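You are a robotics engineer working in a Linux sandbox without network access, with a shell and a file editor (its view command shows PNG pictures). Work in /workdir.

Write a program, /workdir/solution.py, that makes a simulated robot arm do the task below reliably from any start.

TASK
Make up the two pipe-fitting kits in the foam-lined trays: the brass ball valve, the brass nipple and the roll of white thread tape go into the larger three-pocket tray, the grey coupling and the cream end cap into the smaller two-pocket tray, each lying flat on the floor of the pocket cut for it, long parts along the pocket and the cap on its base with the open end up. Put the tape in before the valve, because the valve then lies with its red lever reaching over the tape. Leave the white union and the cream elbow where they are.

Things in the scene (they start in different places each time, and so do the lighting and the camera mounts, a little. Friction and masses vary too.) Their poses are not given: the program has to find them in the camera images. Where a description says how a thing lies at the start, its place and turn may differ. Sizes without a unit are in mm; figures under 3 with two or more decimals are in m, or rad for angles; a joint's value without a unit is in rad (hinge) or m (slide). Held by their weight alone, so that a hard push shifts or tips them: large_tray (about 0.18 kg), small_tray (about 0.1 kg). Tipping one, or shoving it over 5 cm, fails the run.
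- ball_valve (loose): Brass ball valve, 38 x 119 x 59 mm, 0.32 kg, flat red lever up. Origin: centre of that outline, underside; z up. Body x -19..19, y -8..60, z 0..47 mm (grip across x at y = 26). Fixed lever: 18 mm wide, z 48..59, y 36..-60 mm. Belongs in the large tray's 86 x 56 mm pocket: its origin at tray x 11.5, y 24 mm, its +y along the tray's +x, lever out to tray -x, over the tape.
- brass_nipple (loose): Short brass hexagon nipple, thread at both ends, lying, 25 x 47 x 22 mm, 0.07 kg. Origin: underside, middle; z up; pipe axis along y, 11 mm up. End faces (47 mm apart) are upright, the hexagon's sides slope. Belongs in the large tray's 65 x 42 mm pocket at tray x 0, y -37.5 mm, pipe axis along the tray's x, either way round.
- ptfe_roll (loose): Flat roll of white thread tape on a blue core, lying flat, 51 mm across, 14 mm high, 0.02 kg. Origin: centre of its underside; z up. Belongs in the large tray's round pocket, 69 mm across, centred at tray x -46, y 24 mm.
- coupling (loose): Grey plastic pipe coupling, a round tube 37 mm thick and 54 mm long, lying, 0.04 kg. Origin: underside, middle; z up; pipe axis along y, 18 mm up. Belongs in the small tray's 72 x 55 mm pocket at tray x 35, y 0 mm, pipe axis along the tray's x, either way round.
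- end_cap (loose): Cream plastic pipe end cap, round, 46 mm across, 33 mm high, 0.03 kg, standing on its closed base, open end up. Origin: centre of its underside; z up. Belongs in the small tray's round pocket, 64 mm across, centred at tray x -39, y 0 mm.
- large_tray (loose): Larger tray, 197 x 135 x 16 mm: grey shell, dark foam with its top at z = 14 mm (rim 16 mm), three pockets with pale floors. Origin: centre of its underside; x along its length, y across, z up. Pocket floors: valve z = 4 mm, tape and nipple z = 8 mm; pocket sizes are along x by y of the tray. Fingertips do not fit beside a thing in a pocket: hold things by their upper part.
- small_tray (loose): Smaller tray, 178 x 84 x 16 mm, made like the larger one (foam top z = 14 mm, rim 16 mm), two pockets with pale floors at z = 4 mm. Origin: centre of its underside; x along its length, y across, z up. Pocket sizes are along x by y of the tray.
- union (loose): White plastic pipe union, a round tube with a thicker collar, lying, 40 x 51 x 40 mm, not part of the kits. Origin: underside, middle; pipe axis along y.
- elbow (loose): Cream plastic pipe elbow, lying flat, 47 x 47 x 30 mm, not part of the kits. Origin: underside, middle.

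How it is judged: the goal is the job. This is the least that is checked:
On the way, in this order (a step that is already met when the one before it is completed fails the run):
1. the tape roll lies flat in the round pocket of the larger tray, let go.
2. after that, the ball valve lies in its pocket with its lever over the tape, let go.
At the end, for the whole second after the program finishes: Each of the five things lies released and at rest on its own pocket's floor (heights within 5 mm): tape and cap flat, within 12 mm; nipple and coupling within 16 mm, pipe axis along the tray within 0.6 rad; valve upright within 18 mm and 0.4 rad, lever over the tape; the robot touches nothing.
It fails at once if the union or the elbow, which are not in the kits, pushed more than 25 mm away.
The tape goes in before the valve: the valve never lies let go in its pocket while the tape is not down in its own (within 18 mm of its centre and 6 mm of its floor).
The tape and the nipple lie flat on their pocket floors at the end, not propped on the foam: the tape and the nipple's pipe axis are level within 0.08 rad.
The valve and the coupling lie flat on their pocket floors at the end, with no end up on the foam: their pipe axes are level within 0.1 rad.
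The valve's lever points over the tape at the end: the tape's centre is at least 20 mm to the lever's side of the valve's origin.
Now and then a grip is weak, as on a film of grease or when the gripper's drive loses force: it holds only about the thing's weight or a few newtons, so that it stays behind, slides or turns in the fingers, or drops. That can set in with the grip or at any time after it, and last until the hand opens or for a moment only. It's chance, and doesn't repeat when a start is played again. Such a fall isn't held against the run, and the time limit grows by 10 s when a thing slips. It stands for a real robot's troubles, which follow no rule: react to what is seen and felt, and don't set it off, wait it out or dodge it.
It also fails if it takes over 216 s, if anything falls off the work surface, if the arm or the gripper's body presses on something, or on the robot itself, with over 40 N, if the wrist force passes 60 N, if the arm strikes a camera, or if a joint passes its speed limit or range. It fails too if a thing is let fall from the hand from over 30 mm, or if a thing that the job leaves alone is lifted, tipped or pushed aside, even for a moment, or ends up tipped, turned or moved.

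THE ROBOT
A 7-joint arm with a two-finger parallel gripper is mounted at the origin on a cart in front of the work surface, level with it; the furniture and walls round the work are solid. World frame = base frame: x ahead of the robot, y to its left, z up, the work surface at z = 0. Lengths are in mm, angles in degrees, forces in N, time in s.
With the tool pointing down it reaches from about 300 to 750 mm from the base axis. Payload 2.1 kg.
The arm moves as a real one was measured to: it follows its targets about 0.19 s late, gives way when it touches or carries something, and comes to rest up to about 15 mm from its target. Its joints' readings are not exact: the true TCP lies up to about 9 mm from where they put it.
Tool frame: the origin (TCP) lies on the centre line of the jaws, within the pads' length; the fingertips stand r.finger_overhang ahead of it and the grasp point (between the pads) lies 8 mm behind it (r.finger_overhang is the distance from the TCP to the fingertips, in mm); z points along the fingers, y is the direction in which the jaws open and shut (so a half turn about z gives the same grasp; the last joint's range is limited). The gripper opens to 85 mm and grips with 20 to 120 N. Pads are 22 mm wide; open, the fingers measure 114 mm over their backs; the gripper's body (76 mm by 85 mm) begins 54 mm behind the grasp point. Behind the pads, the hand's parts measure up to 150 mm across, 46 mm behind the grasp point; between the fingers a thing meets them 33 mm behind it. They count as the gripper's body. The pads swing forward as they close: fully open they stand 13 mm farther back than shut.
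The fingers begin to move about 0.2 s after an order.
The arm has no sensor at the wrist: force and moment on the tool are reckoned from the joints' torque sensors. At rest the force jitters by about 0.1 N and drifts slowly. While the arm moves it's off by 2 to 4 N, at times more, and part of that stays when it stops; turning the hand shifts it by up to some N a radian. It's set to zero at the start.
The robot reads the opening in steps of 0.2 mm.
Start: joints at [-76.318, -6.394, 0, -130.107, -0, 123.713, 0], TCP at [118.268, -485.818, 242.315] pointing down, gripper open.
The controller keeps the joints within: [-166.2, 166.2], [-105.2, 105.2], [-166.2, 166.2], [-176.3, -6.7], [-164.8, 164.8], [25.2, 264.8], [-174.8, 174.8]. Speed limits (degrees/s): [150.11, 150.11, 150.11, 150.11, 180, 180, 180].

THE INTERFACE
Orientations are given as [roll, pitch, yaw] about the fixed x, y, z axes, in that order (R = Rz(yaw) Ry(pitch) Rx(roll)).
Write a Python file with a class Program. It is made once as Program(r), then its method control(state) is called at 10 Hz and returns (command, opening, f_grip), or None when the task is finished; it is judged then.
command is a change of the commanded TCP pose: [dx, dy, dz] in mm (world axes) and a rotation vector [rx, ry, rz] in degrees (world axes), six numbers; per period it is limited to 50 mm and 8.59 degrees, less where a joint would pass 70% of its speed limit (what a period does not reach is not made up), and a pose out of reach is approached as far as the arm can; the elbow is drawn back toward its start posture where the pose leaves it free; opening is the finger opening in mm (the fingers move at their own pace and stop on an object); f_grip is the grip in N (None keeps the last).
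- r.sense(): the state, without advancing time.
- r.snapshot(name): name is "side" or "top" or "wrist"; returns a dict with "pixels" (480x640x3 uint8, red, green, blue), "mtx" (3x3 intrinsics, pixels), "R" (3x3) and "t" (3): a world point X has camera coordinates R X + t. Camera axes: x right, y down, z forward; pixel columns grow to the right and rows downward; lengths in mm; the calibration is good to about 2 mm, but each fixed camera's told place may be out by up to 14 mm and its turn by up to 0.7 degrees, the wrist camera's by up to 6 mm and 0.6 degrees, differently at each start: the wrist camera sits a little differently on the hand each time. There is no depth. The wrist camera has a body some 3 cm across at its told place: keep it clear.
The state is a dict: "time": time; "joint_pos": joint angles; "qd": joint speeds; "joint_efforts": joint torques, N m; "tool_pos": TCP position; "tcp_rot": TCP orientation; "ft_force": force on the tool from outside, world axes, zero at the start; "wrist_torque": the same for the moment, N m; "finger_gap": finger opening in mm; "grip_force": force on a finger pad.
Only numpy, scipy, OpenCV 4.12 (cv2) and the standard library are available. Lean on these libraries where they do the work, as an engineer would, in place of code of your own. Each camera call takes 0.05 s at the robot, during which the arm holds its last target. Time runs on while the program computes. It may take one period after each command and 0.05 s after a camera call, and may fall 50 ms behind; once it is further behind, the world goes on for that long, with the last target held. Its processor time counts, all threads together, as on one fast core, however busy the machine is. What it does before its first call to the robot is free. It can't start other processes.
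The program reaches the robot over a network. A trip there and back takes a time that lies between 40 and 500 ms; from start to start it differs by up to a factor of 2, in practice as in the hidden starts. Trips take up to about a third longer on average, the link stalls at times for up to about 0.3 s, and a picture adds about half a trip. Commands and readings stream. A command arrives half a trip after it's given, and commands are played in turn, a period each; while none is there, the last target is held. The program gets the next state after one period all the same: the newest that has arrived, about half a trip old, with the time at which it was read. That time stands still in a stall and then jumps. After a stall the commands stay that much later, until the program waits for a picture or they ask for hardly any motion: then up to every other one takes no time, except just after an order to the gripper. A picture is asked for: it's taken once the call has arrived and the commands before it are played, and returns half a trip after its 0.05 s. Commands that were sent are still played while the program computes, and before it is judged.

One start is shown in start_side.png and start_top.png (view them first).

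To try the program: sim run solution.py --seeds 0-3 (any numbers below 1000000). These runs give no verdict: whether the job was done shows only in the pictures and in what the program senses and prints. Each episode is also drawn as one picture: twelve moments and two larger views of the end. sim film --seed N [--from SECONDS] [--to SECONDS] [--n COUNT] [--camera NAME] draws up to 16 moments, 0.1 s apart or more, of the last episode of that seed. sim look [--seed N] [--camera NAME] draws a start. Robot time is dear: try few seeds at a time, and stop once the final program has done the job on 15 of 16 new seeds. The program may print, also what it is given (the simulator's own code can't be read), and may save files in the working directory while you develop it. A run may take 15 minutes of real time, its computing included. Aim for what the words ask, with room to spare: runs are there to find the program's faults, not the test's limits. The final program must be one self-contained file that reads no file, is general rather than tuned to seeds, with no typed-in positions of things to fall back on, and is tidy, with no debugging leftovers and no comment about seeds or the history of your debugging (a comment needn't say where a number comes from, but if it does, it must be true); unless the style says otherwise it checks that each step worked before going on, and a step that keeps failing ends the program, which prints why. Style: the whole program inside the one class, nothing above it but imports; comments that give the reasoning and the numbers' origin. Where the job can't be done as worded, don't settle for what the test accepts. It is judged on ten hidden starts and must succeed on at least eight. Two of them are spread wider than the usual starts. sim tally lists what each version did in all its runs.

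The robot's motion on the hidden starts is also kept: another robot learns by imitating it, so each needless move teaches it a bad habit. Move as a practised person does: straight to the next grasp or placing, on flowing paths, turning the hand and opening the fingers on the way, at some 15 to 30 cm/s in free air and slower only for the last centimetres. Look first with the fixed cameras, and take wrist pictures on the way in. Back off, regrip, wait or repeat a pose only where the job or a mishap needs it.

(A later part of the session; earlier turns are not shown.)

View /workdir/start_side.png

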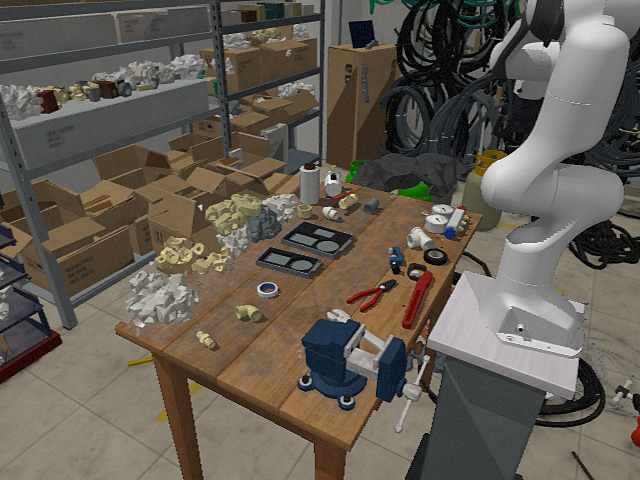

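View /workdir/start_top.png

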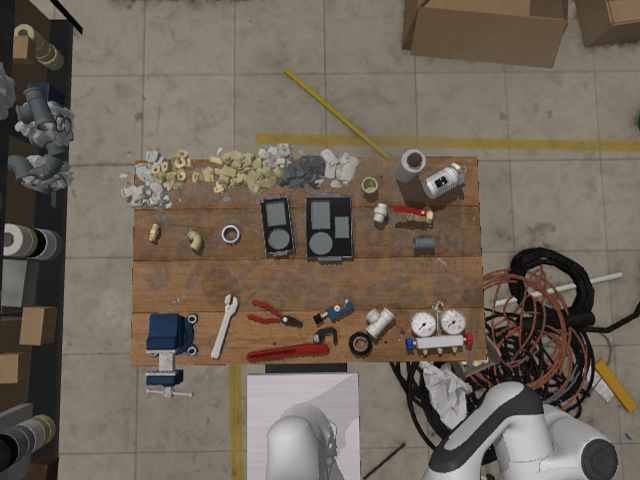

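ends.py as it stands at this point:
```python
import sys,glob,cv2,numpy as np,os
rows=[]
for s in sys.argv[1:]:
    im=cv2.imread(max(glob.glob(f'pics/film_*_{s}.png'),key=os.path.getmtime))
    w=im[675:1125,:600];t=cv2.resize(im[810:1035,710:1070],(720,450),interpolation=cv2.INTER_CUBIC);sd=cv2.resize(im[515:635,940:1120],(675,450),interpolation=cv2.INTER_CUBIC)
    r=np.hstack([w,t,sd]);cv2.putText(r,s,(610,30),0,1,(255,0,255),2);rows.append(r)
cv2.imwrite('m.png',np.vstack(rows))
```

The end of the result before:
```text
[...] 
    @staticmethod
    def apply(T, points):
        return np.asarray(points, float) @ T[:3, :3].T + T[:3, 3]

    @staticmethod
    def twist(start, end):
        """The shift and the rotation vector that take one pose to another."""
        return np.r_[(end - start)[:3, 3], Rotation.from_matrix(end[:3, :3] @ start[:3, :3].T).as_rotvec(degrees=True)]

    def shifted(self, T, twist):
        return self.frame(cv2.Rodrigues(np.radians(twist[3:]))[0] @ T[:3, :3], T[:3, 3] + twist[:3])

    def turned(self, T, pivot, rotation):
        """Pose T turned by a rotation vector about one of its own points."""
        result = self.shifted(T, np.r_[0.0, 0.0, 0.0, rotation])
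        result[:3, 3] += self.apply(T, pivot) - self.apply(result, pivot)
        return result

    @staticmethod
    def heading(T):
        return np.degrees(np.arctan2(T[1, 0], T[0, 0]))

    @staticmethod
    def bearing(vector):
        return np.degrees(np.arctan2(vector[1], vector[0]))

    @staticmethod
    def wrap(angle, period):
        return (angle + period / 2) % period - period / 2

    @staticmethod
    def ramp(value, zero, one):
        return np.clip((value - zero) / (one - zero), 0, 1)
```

```bash
cd /workdir && cp solution.py sol_v7.py && sim run solution.py --seeds 600-603 | grep -v drawn; python3 ends.py 600 601 602 603
```

View /workdir/m.png

```text
seed 600: ran (50.65 s, 1.0 s of it while the program computed)
  peaks (forces smoothed over 0.04 s; joint_speed as a share of its limit): {'wrist_N': 14.7, 'joint_speed': 0.45}
  printed:
    Both kits are made up.
seed 601: ran (65.03 s, 1.2 s of it while the program computed)
  peaks (forces smoothed over 0.04 s; joint_speed as a share of its limit): {'wrist_N': 7.04, 'joint_speed': 0.43}
  printed:
    39.9 s, tape: the fingers have lost their hold on it.
    Both kits are made up.
seed 602: ran (53.95 s, 0.71 s of it while the program computed)
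  peaks (forces smoothed over 0.04 s; joint_speed as a share of its limit): {'wrist_N': 15.0, 'joint_speed': 0.49}
  printed:
    Both kits are made up.
seed 603: ran (56.08 s, 1.32 s of it while the program computed)
  peaks (forces smoothed over 0.04 s; joint_speed as a share of its limit): {'wrist_N': 14.33, 'joint_speed': 0.47}
  printed:
    Both kits are made up.
4 run
```

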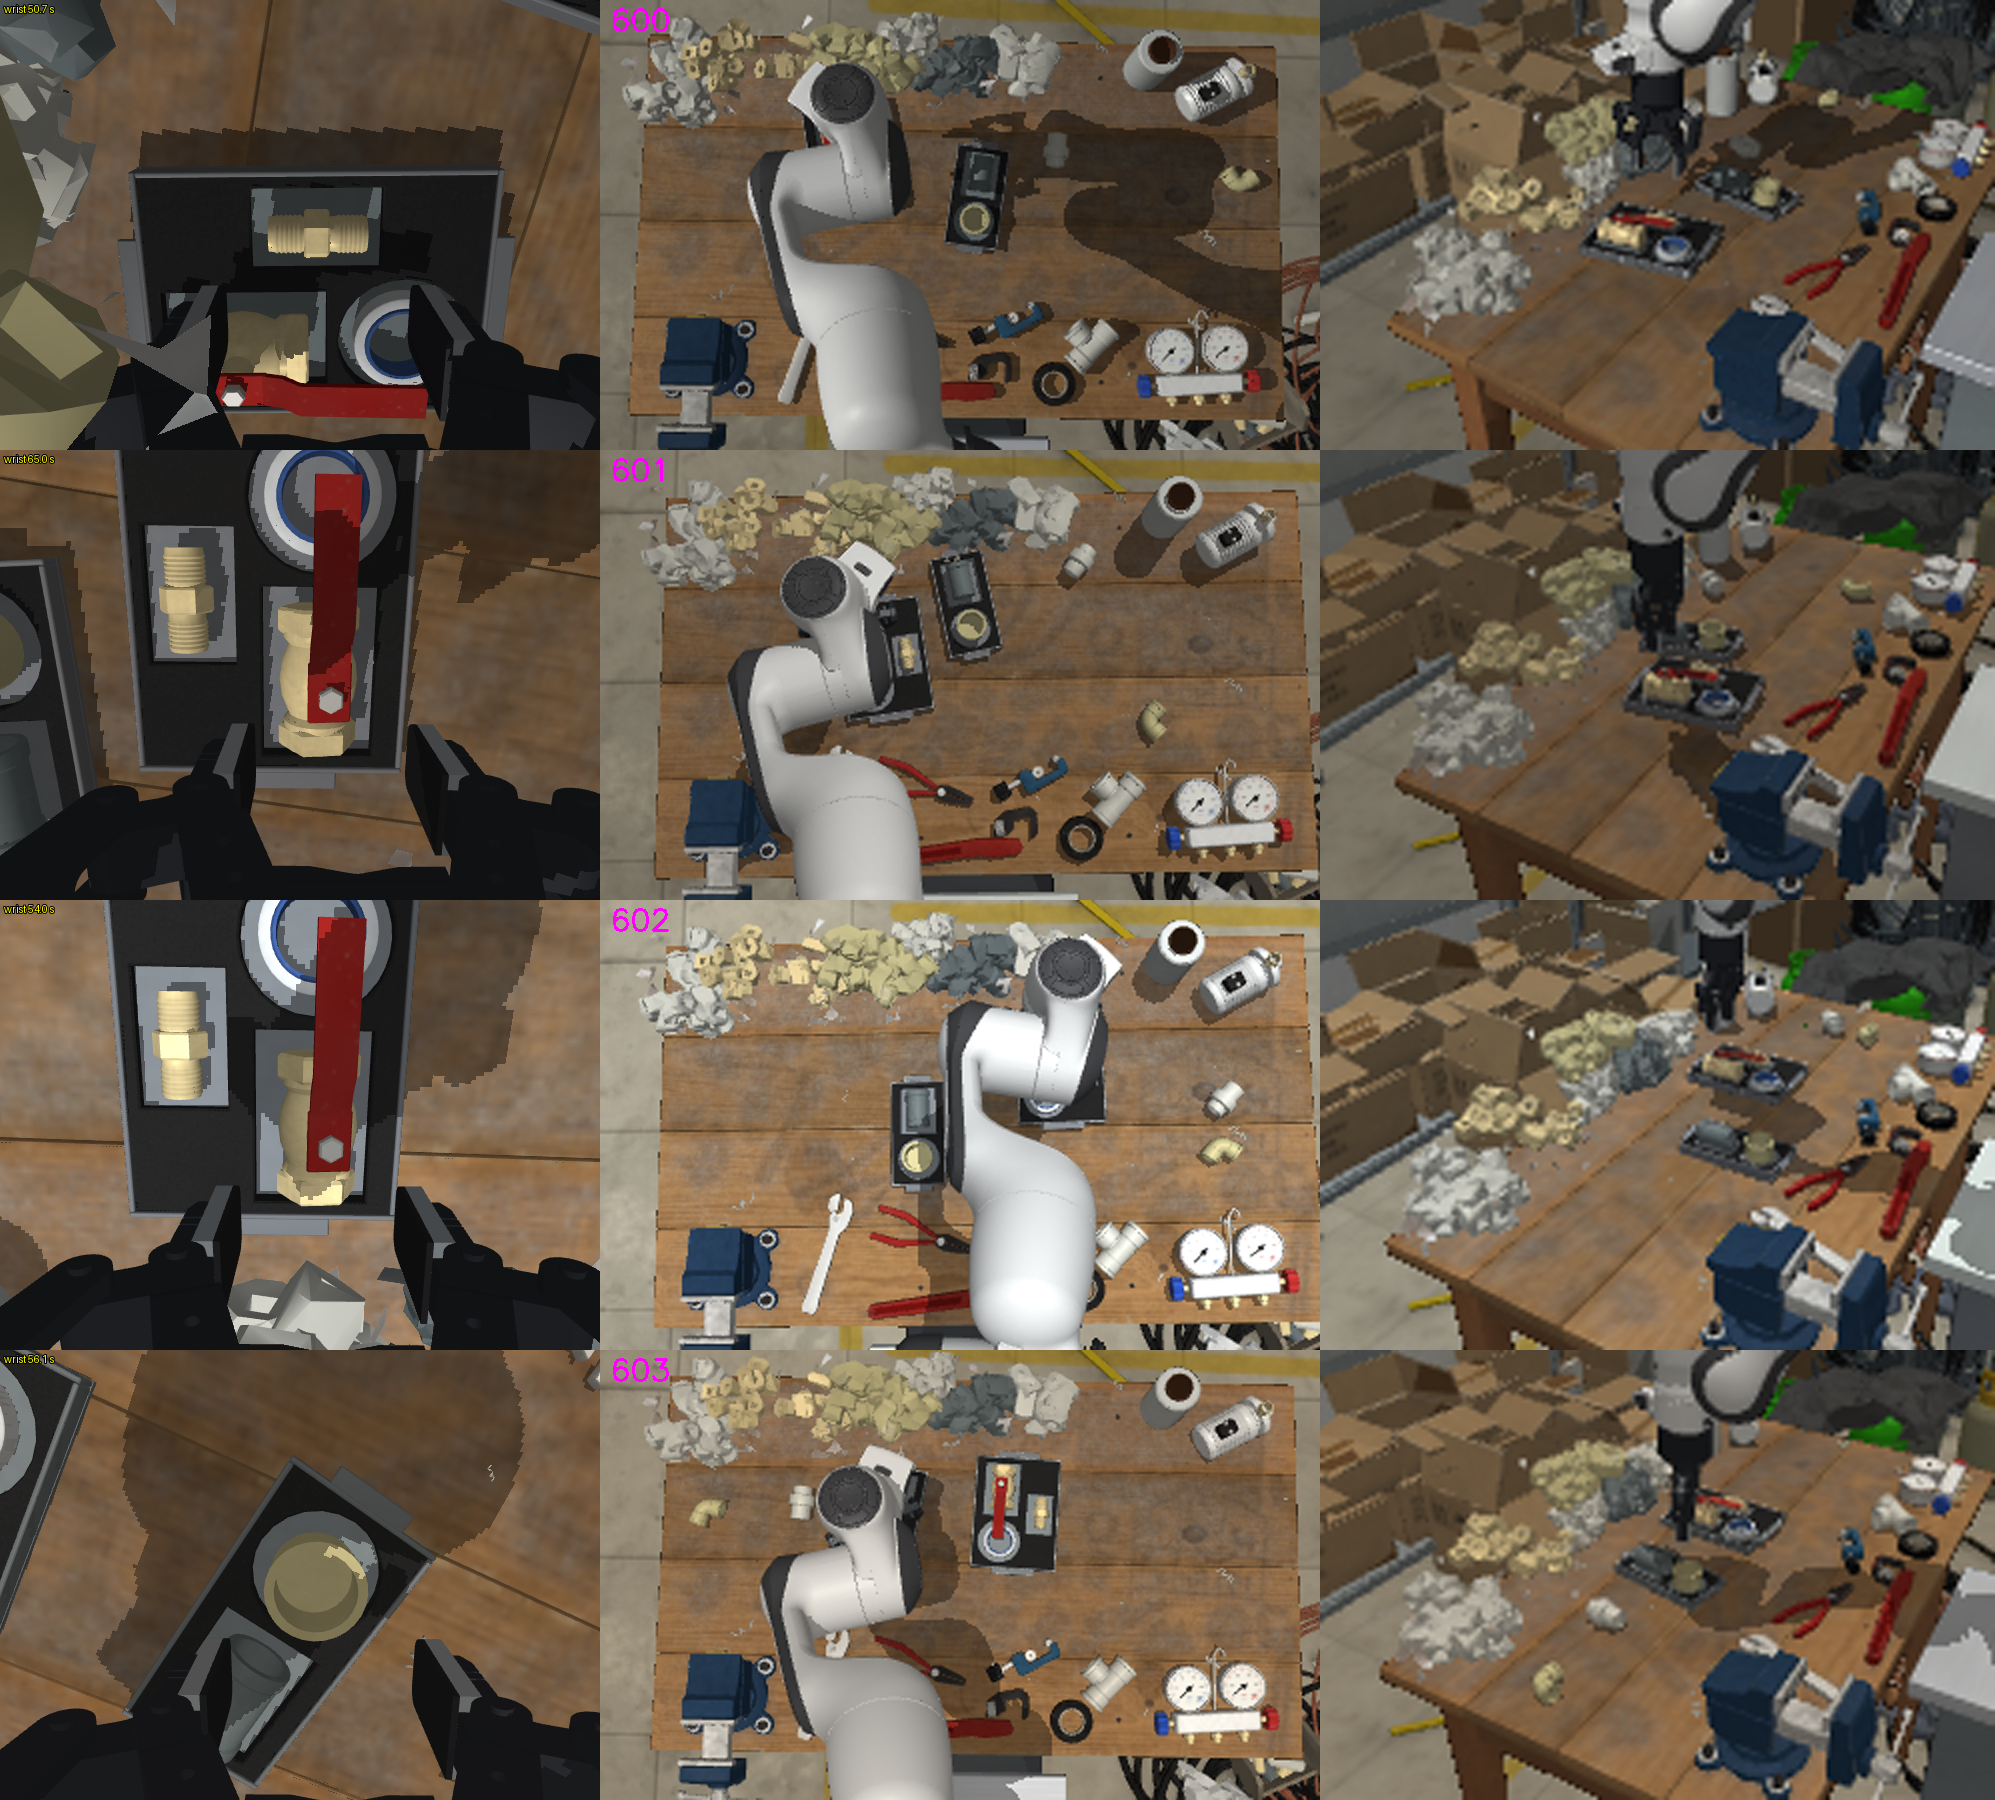

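```bash
cd /workdir && sim run solution.py --seeds 604-607 | grep -v drawn; python3 ends.py 604 605 606 607
```

View /workdir/m.png

```text
seed 604: ran (52.57 s, 1.07 s of it while the program computed)
  peaks (forces smoothed over 0.04 s; joint_speed as a share of its limit): {'wrist_N': 15.63, 'joint_speed': 0.49}
  printed:
    Both kits are made up.
seed 605: ran (56.71 s, 0.97 s of it while the program computed)
  peaks (forces smoothed over 0.04 s; joint_speed as a share of its limit): {'wrist_N': 6.0, 'joint_speed': 0.5}
  printed:
    31.8 s, nipple: it is not seen lying in its pocket.
    Both kits are made up.
seed 606: ran (54.67 s, 0.94 s of it while the program computed)
  peaks (forces smoothed over 0.04 s; joint_speed as a share of its limit): {'wrist_N': 12.28, 'joint_speed': 0.57}
  printed:
    Both kits are made up.
seed 607: ran (59.4 s, 1.51 s of it while the program computed)
  peaks (forces smoothed over 0.04 s; joint_speed as a share of its limit): {'wrist_N': 9.06, 'joint_speed': 0.59}
  printed:
    27.6 s, tape: the fingers have lost their hold on it.
    Both kits are made up.
4 run
```

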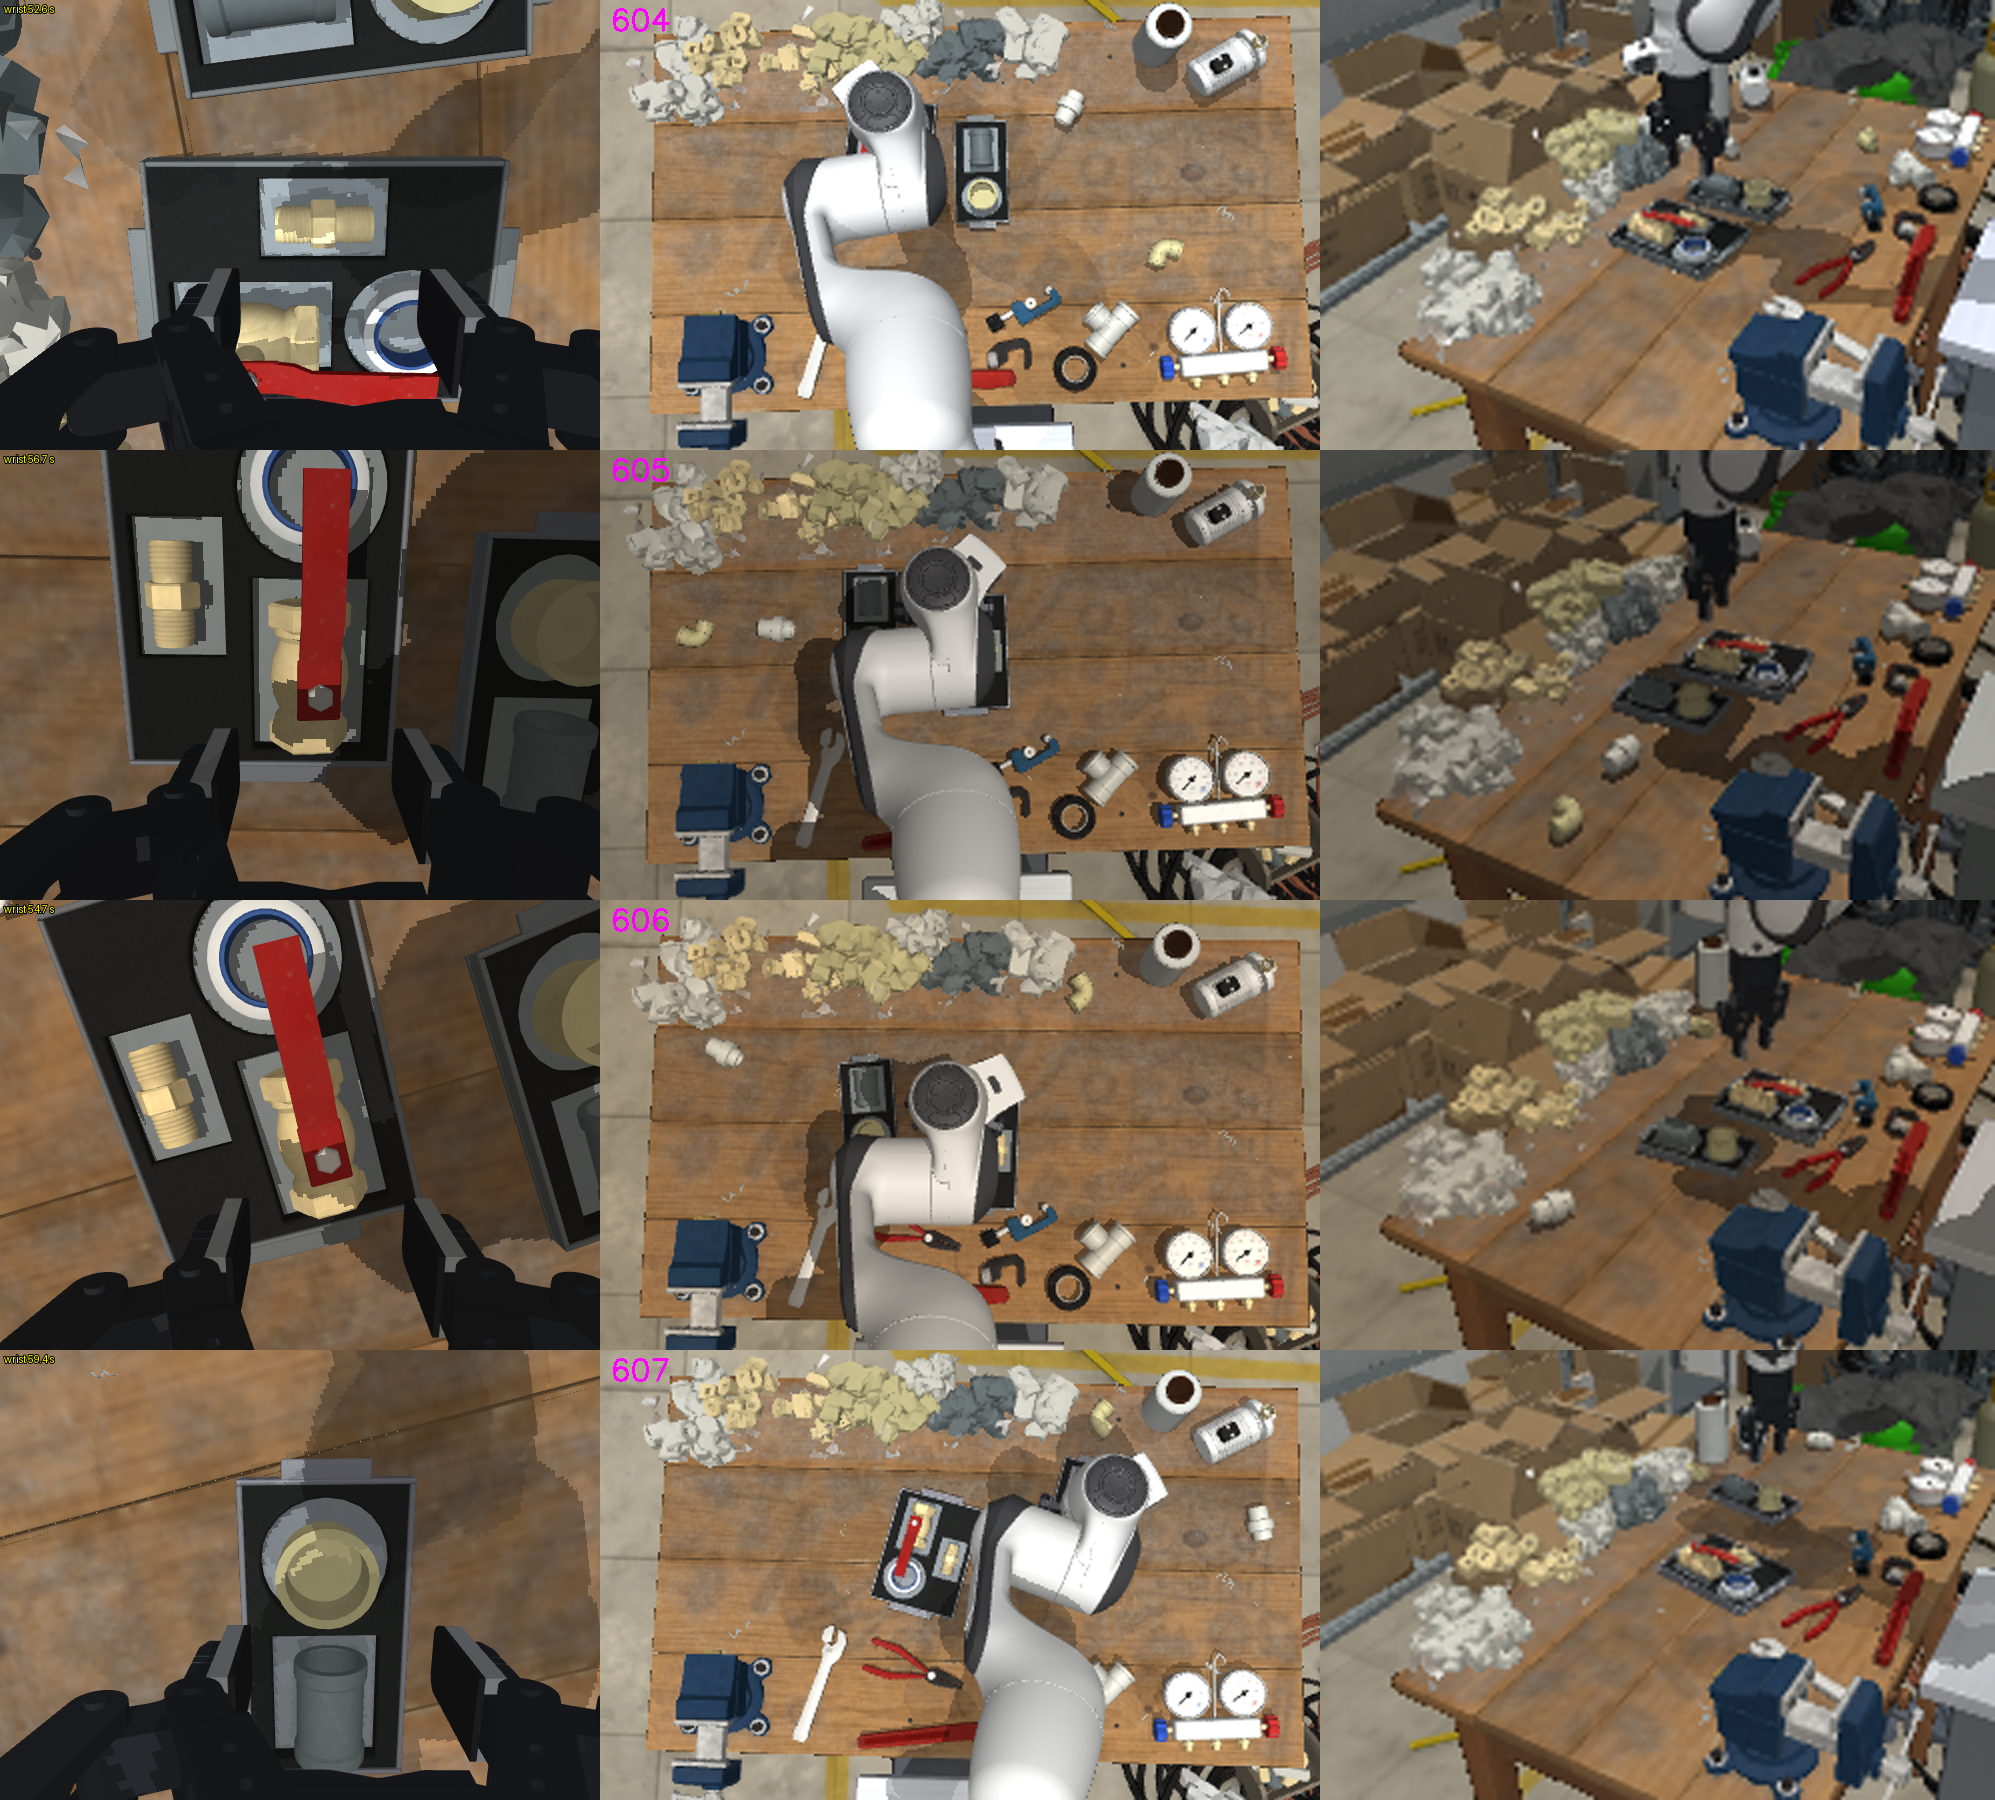

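```bash
cd /workdir && sim film --seed 605 --from 28.5 --to 36 --n 12 --camera wrist; sim run solution.py --seeds 608-611 | grep -v drawn; python3 ends.py 608 609 610 611
```

View /workdir/m.png

```text
picture: /workdir/pics/part_10_605.png
seed 608: ran (61.83 s, 1.19 s of it while the program computed)
  peaks (forces smoothed over 0.04 s; joint_speed as a share of its limit): {'wrist_N': 11.2, 'joint_speed': 0.49}
  printed:
    34.2 s, nipple: it is not seen lying in its pocket.
    Both kits are made up.
seed 609: ran (48.0 s, 0.97 s of it while the program computed)
  peaks (forces smoothed over 0.04 s; joint_speed as a share of its limit): {'wrist_N': 10.81, 'joint_speed': 0.55}
  printed:
    Both kits are made up.
seed 610: ran (58.87 s, 1.03 s of it while the program computed)
  peaks (forces smoothed over 0.04 s; joint_speed as a share of its limit): {'wrist_N': 10.92, 'joint_speed': 0.54}
  printed:
    17.2 s, tape: the fingers have lost their hold on it.
    Both kits are made up.
seed 611: ran (53.3 s, 1.02 s of it while the program computed)
  peaks (forces smoothed over 0.04 s; joint_speed as a share of its limit): {'wrist_N': 10.07, 'joint_speed': 0.45}
  printed:
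    Both kits are made up.
4 run
```

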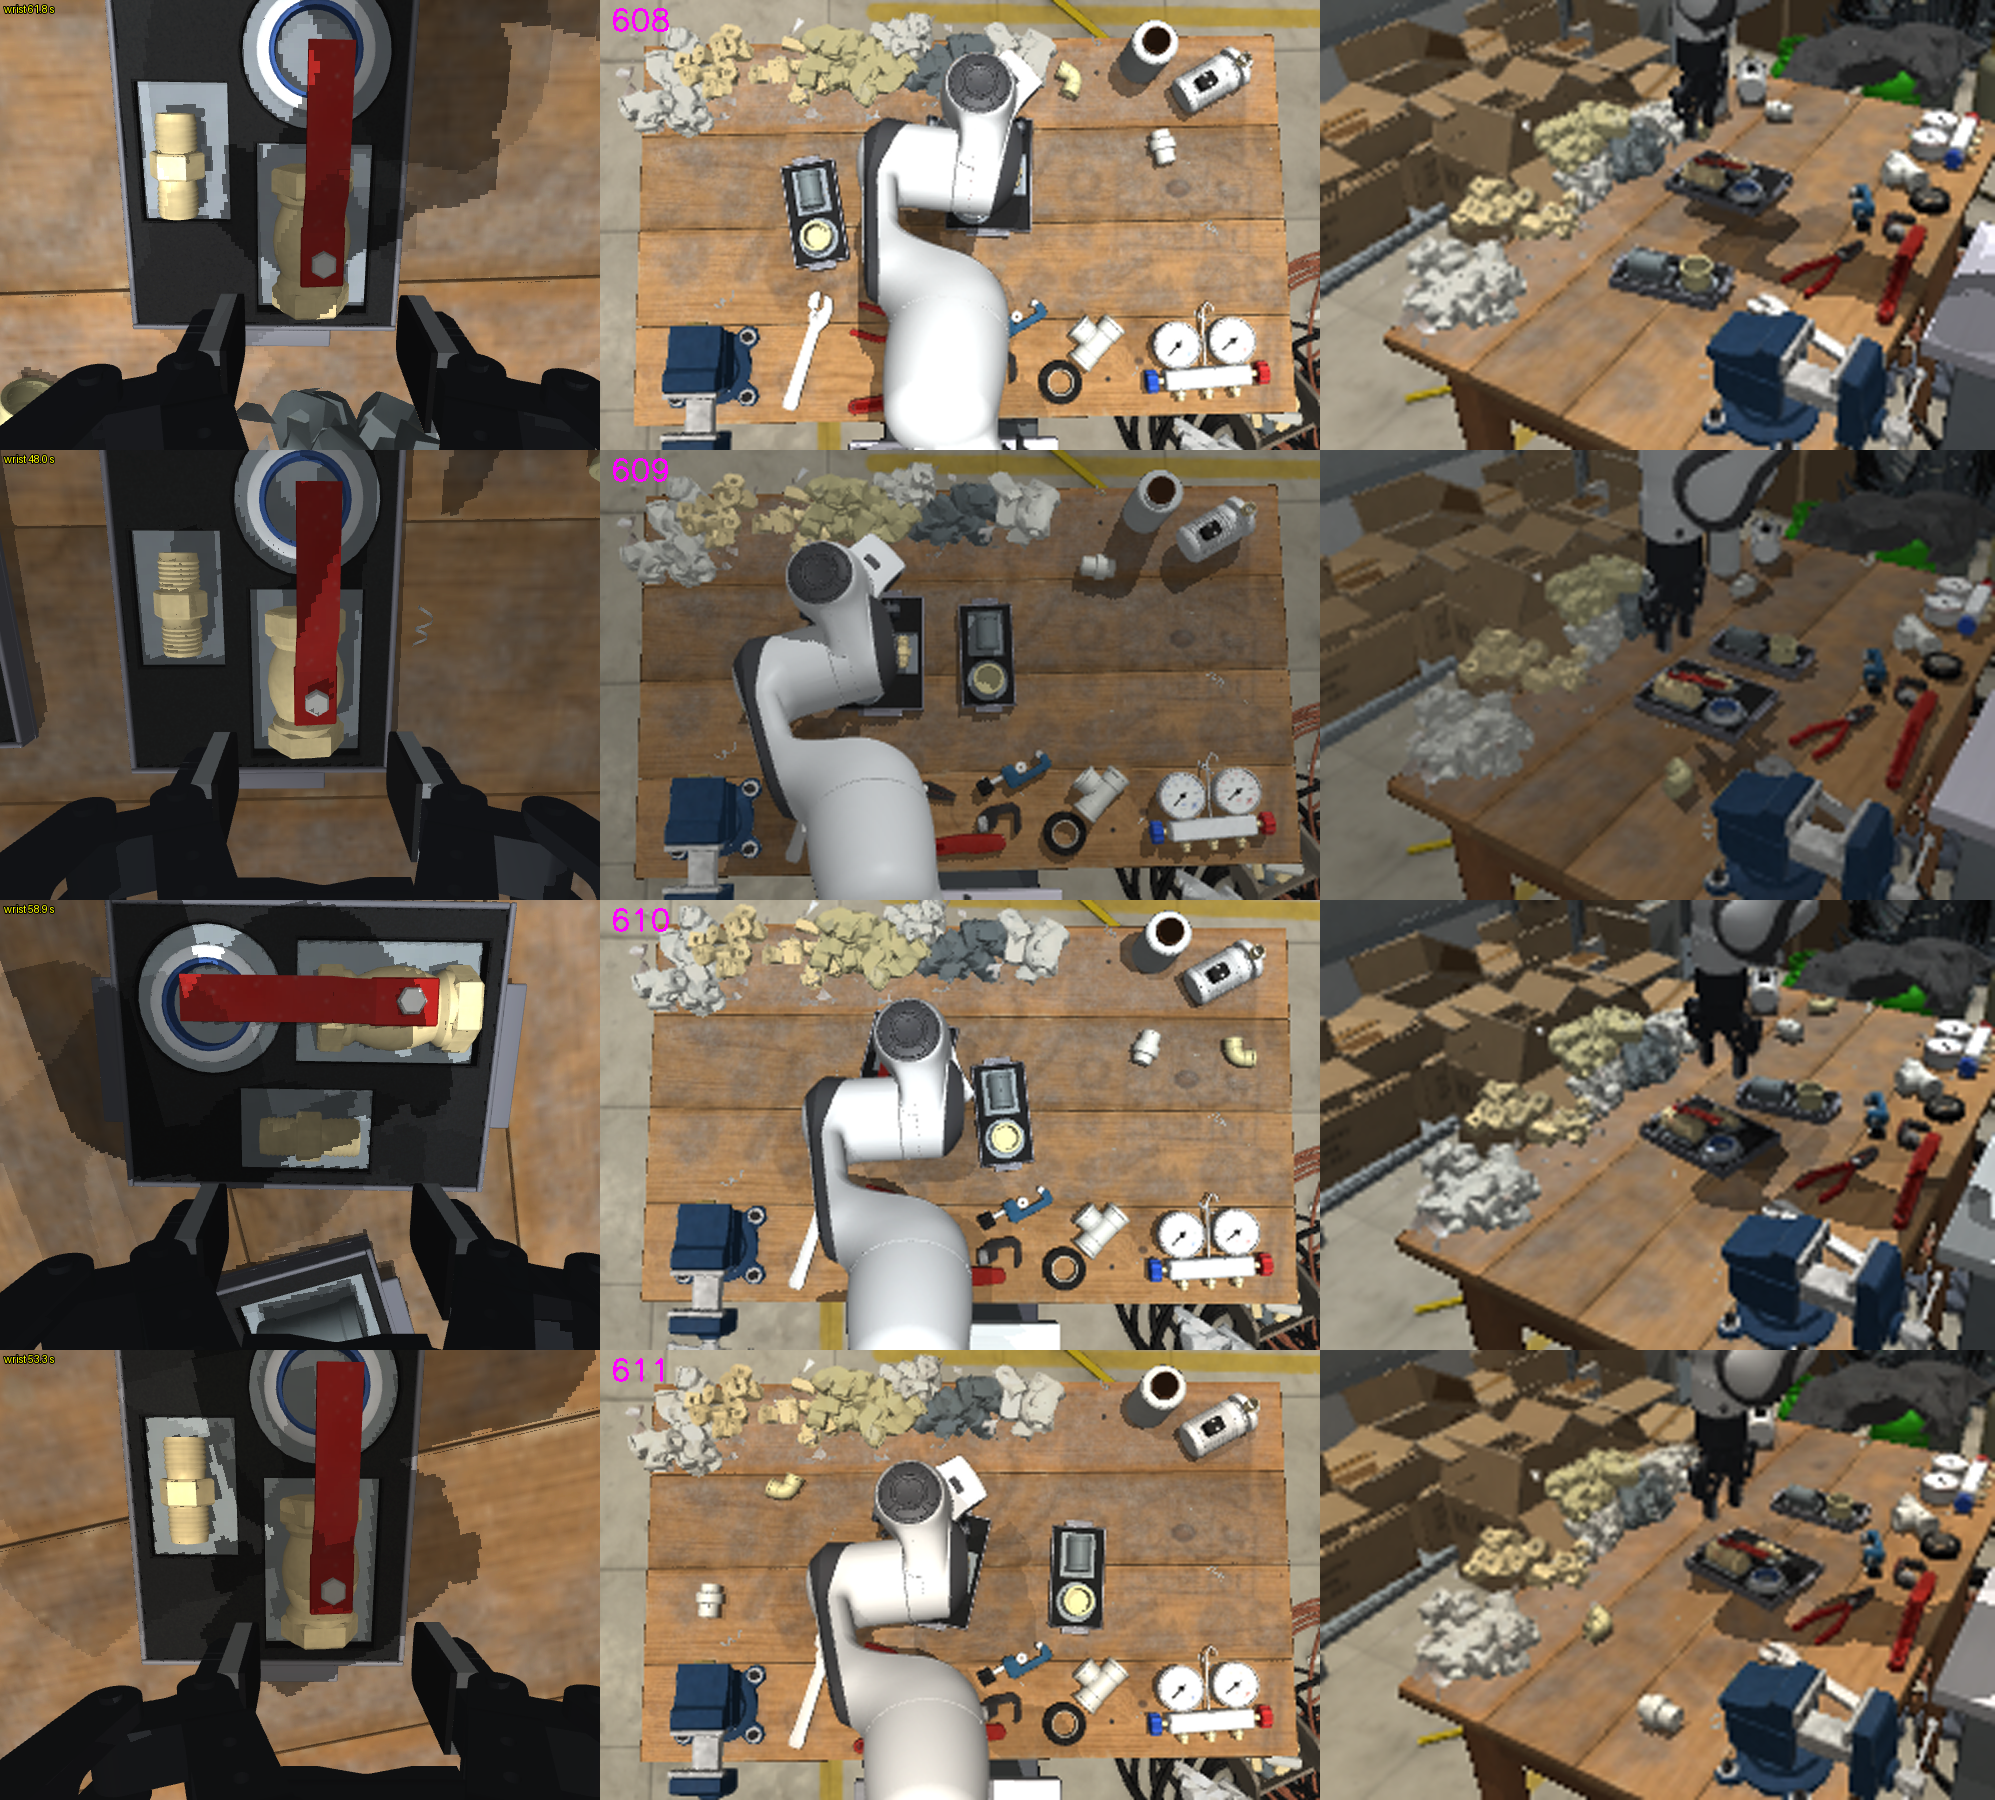

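View /workdir/pics/part_10_605.png

```bash
cd /workdir && cmp solution.py sol_v7.py && echo same; sim film --seed 608 --from 31 --to 38.5 --n 12 --camera wrist; cat dev.py
```

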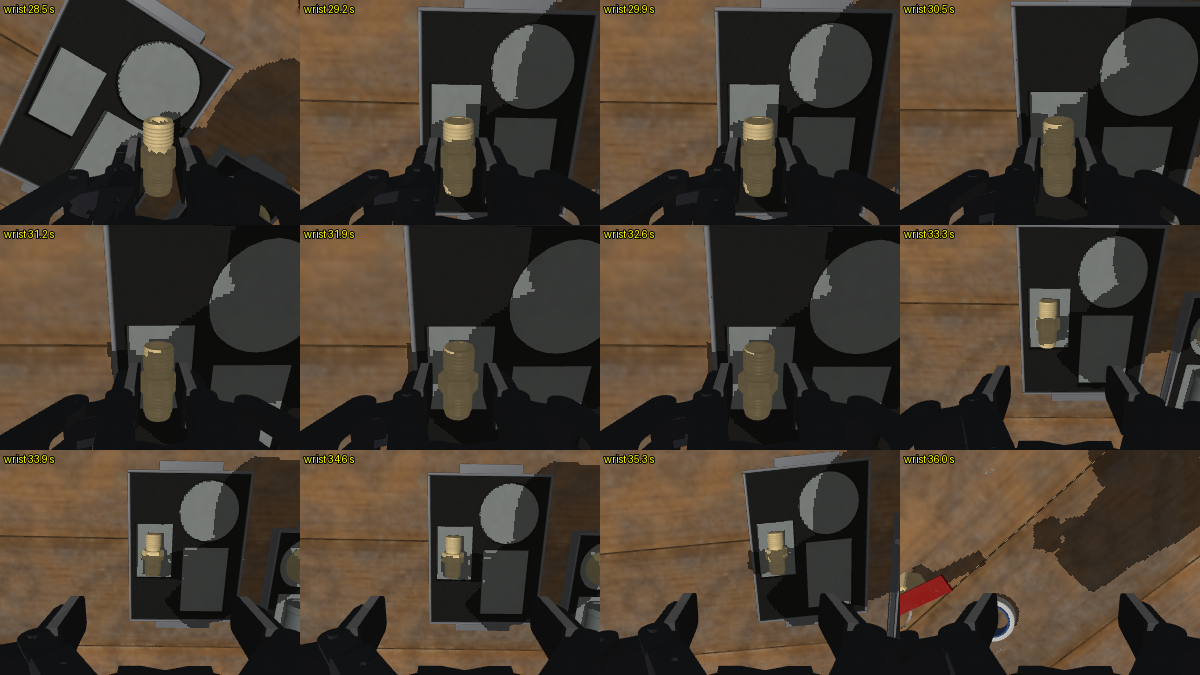

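```text
same
picture: /workdir/pics/part_11_608.png
import sys,os,pickle,time,traceback
import numpy as np,cv2
ns={};exec(open('/workdir/solution.py').read(),ns);Base=ns['Program']
np.set_printoptions(precision=1,suppress=True,linewidth=200)
class Rob:
    def __init__(s,r,p): s.r=r;s.p=p;s.finger_overhang=r.finger_overhang
    def sense(s): return s.r.sense()
    def snapshot(s,n):
        im=s.r.snapshot(n);s.p.shots.append((n,im,s.r.sense(),len(s.p.log)));return im
class Program(Base):
    def __init__(s,r):
        s.log=[];s.shots=[];s.notes=[];s.q_=0;Base.__init__(s,Rob(r,s))
    def note(s,w,n,P,T,q,T0):
        print('%.1f'%s.state['time'],'#%d'%(len(s.shots)-1),w,n,T[:3,3],'d',s.twist(T0,T),'q %.2f'%q)
        s.notes.append((w,n,len(s.shots)-1,P,T,q,T0))
    def fit(s,*a,**k):
        s.last=Base.fit(s,*a,**k);return s.last
    def plan(s):
        p=Base.plan(s);print([(n,round(a),round(b)) for n,a,b in p],'unsure',set(s.told)-s.sure);return p
    def locate(s,v,n):
        T0=s.where(n)
        try: return Base.locate(s,v,n)
        finally: s.note('find',n,v.P,*s.last,T0)
    def check_hold(s,v,n):
        T0=s.in_hand;Base.check_hold(s,v,n);s.note('hold',n,v.P@v.tool,s.in_hand,s.last[1],T0)
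    def check_seat(s,v,n):
        try: Base.check_seat(s,v,n)
        finally: s.note('seat',n,v.P,*s.last,s.seat(n))
    def hunt(s,v,n,spot):
        b=Base.hunt(s,v,n,spot)
        if b[1] is not None: s.note('hunt',n,v.P,b[1],b[0],s.pose(*spot))
        else: print('hunt nothing')
        return b
    def arrive(s,a):
        t=s.state['time'];g=s.ref.copy();ok=yield from Base.arrive(s,a)
        if not ok or s.state['time']-t>.85: print('   arrive',ok,'%.1f s'%(s.state['time']-t),s.state['tool_pos']-g[:3],g)
        return ok
    def control(s,st):
        try: c=Base.control(s,st)
        except BaseException: traceback.print_exc(file=sys.stdout);c=None
        if c is None:
            f='d/run%d.pkl'%(time.time()*10%1e7);print(f)
            pickle.dump(dict(log=s.log,shots=s.shots,notes=s.notes,mounts=s.mounts,told=s.told,sure=s.sure,offsets=s.offsets,heights=s.heights),open(f,'wb'))
        else: s.log.append((st,s.sent.copy(),s.ref.copy(),s.q.copy(),s.lean.copy(),c[1],s.held))
        return c
```

View /workdir/pics/part_11_608.png

```bash
cd /workdir && ls -t d/*.pkl | head -4; cat show.py; python3 - <<'E'
import pickle,glob,os,numpy as np
np.set_printoptions(precision=1,suppress=True,linewidth=200)
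for f in sorted(glob.glob('d/run*.pkl'),key=os.path.getmtime)[-3:]:
    D=pickle.load(open(f,'rb'));print(f)
    for w,n,i,P,T,q,T0 in D['notes']:
        if n=='nipple': print(' ',w,i,'gap %.1f'%D['shots'][i][2]['finger_gap'],T[:3,3],T0[:3,3],'q %.2f'%q)
E
```

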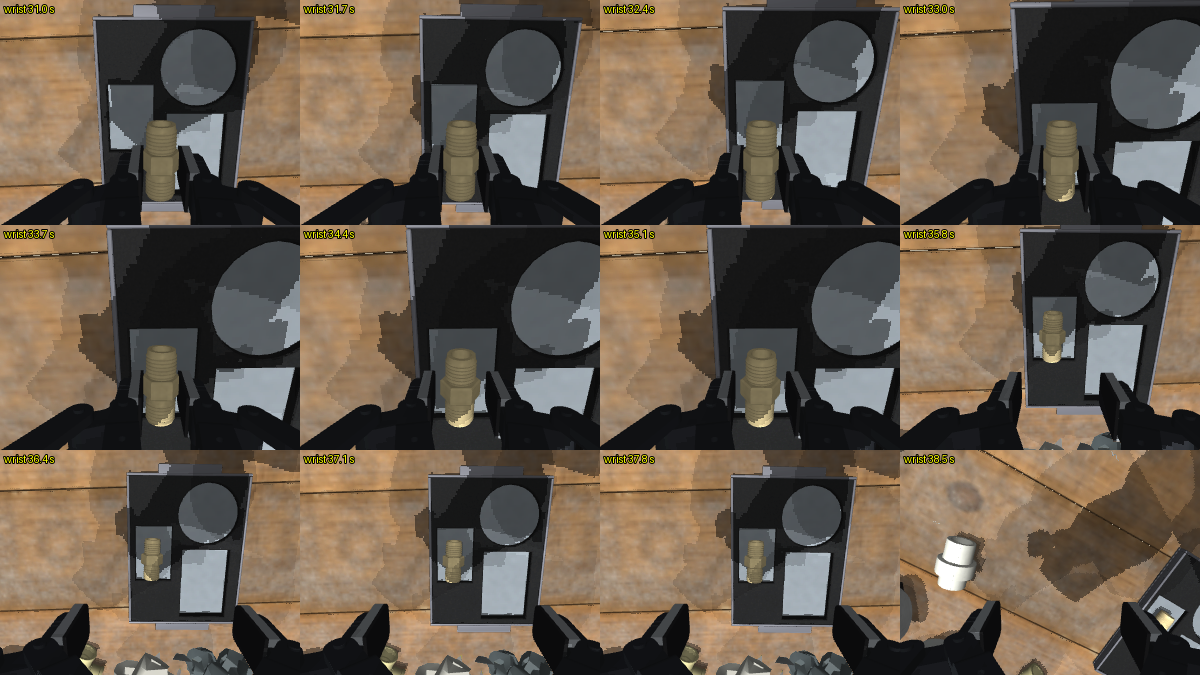

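```text
d/run2275725.pkl
d/run2275719.pkl
d/run2275598.pkl
d/top22716368.pkl
import sys,pickle,cv2,numpy as np
from solution import Program
p=Program(type('R',(),dict(finger_overhang=11)));d=pickle.load(open(sys.argv[1],'rb'));ims=[]
sel=[int(x) for x in sys.argv[2:]]
for i,(n,im,st,k) in enumerate(d['shots']):
    if i<2 and not sel or sel and i not in sel: continue
    img=im['pixels'][...,::-1].copy()
    for w,nm,j,P,T,q,T0 in d['notes']:
        if j==i:
            for c,pts,_ in p.outline(P@T,p.models[nm],5):
                for u in p.project(P@T,pts): cv2.circle(img,tuple(np.int32(u.round())),1,(0,255,0),-1)
    cv2.putText(img,'%d %.1f'%(i,st['time']),(5,25),0,.9,(255,0,255),2);ims.append(img if sel else cv2.resize(img,(480,360),interpolation=cv2.INTER_AREA))
c=3
ims+=[ims[0]*0]*(c-1)
cv2.imwrite('m.png',np.vstack([np.hstack(ims[i:i+c]) for i in range(0,len(ims)-c+1,c)]))
d/run2275598.pkl
  find 2 gap 68.9 [ 508.8 -261.4   -1.3] [ 513.5 -254.1    0. ] q 0.87
  hold 3 gap 44.5 [-0.7  0.6 21.1] [ 0.3 -0.1 15.4] q 0.72
  seat 4 gap 56.9 [477.3 -25.3   6.9] [475.8 -24.3   6.2] q 0.70
d/run2275719.pkl
  find 11 gap 68.9 [ 683.8 -232.3   -1.2] [ 684.7 -231.5   -1.5] q 0.78
  hunt 12 gap 85.1 [ 685.9 -233.1   -2. ] [ 684.7 -231.5    0. ] q 0.91
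  find 13 gap 44.1 [ 682.8 -232.5   -3.2] [ 685.9 -233.1   -2. ] q 0.86
  hold 14 gap 21.7 [-3.7 -0.4 14.6] [-0.3 -0.2 18. ] q 0.89
  seat 15 gap 32.1 [ 531.4 -177.3    7.5] [ 531.8 -177.5    6.1] q 0.78
d/run2275725.pkl
  find 2 gap 44.1 [ 676.7 -240.4   -1.9] [ 653.3 -221.7    0. ] q 0.88
  hold 3 gap 23.0 [-2.4  0.1 15.8] [ 1.1  0.  17.8] q 0.80
  seat 4 gap 32.1 [ 496.8 -232.7    7.8] [ 497.4 -231.7    5.1] q 0.72
```

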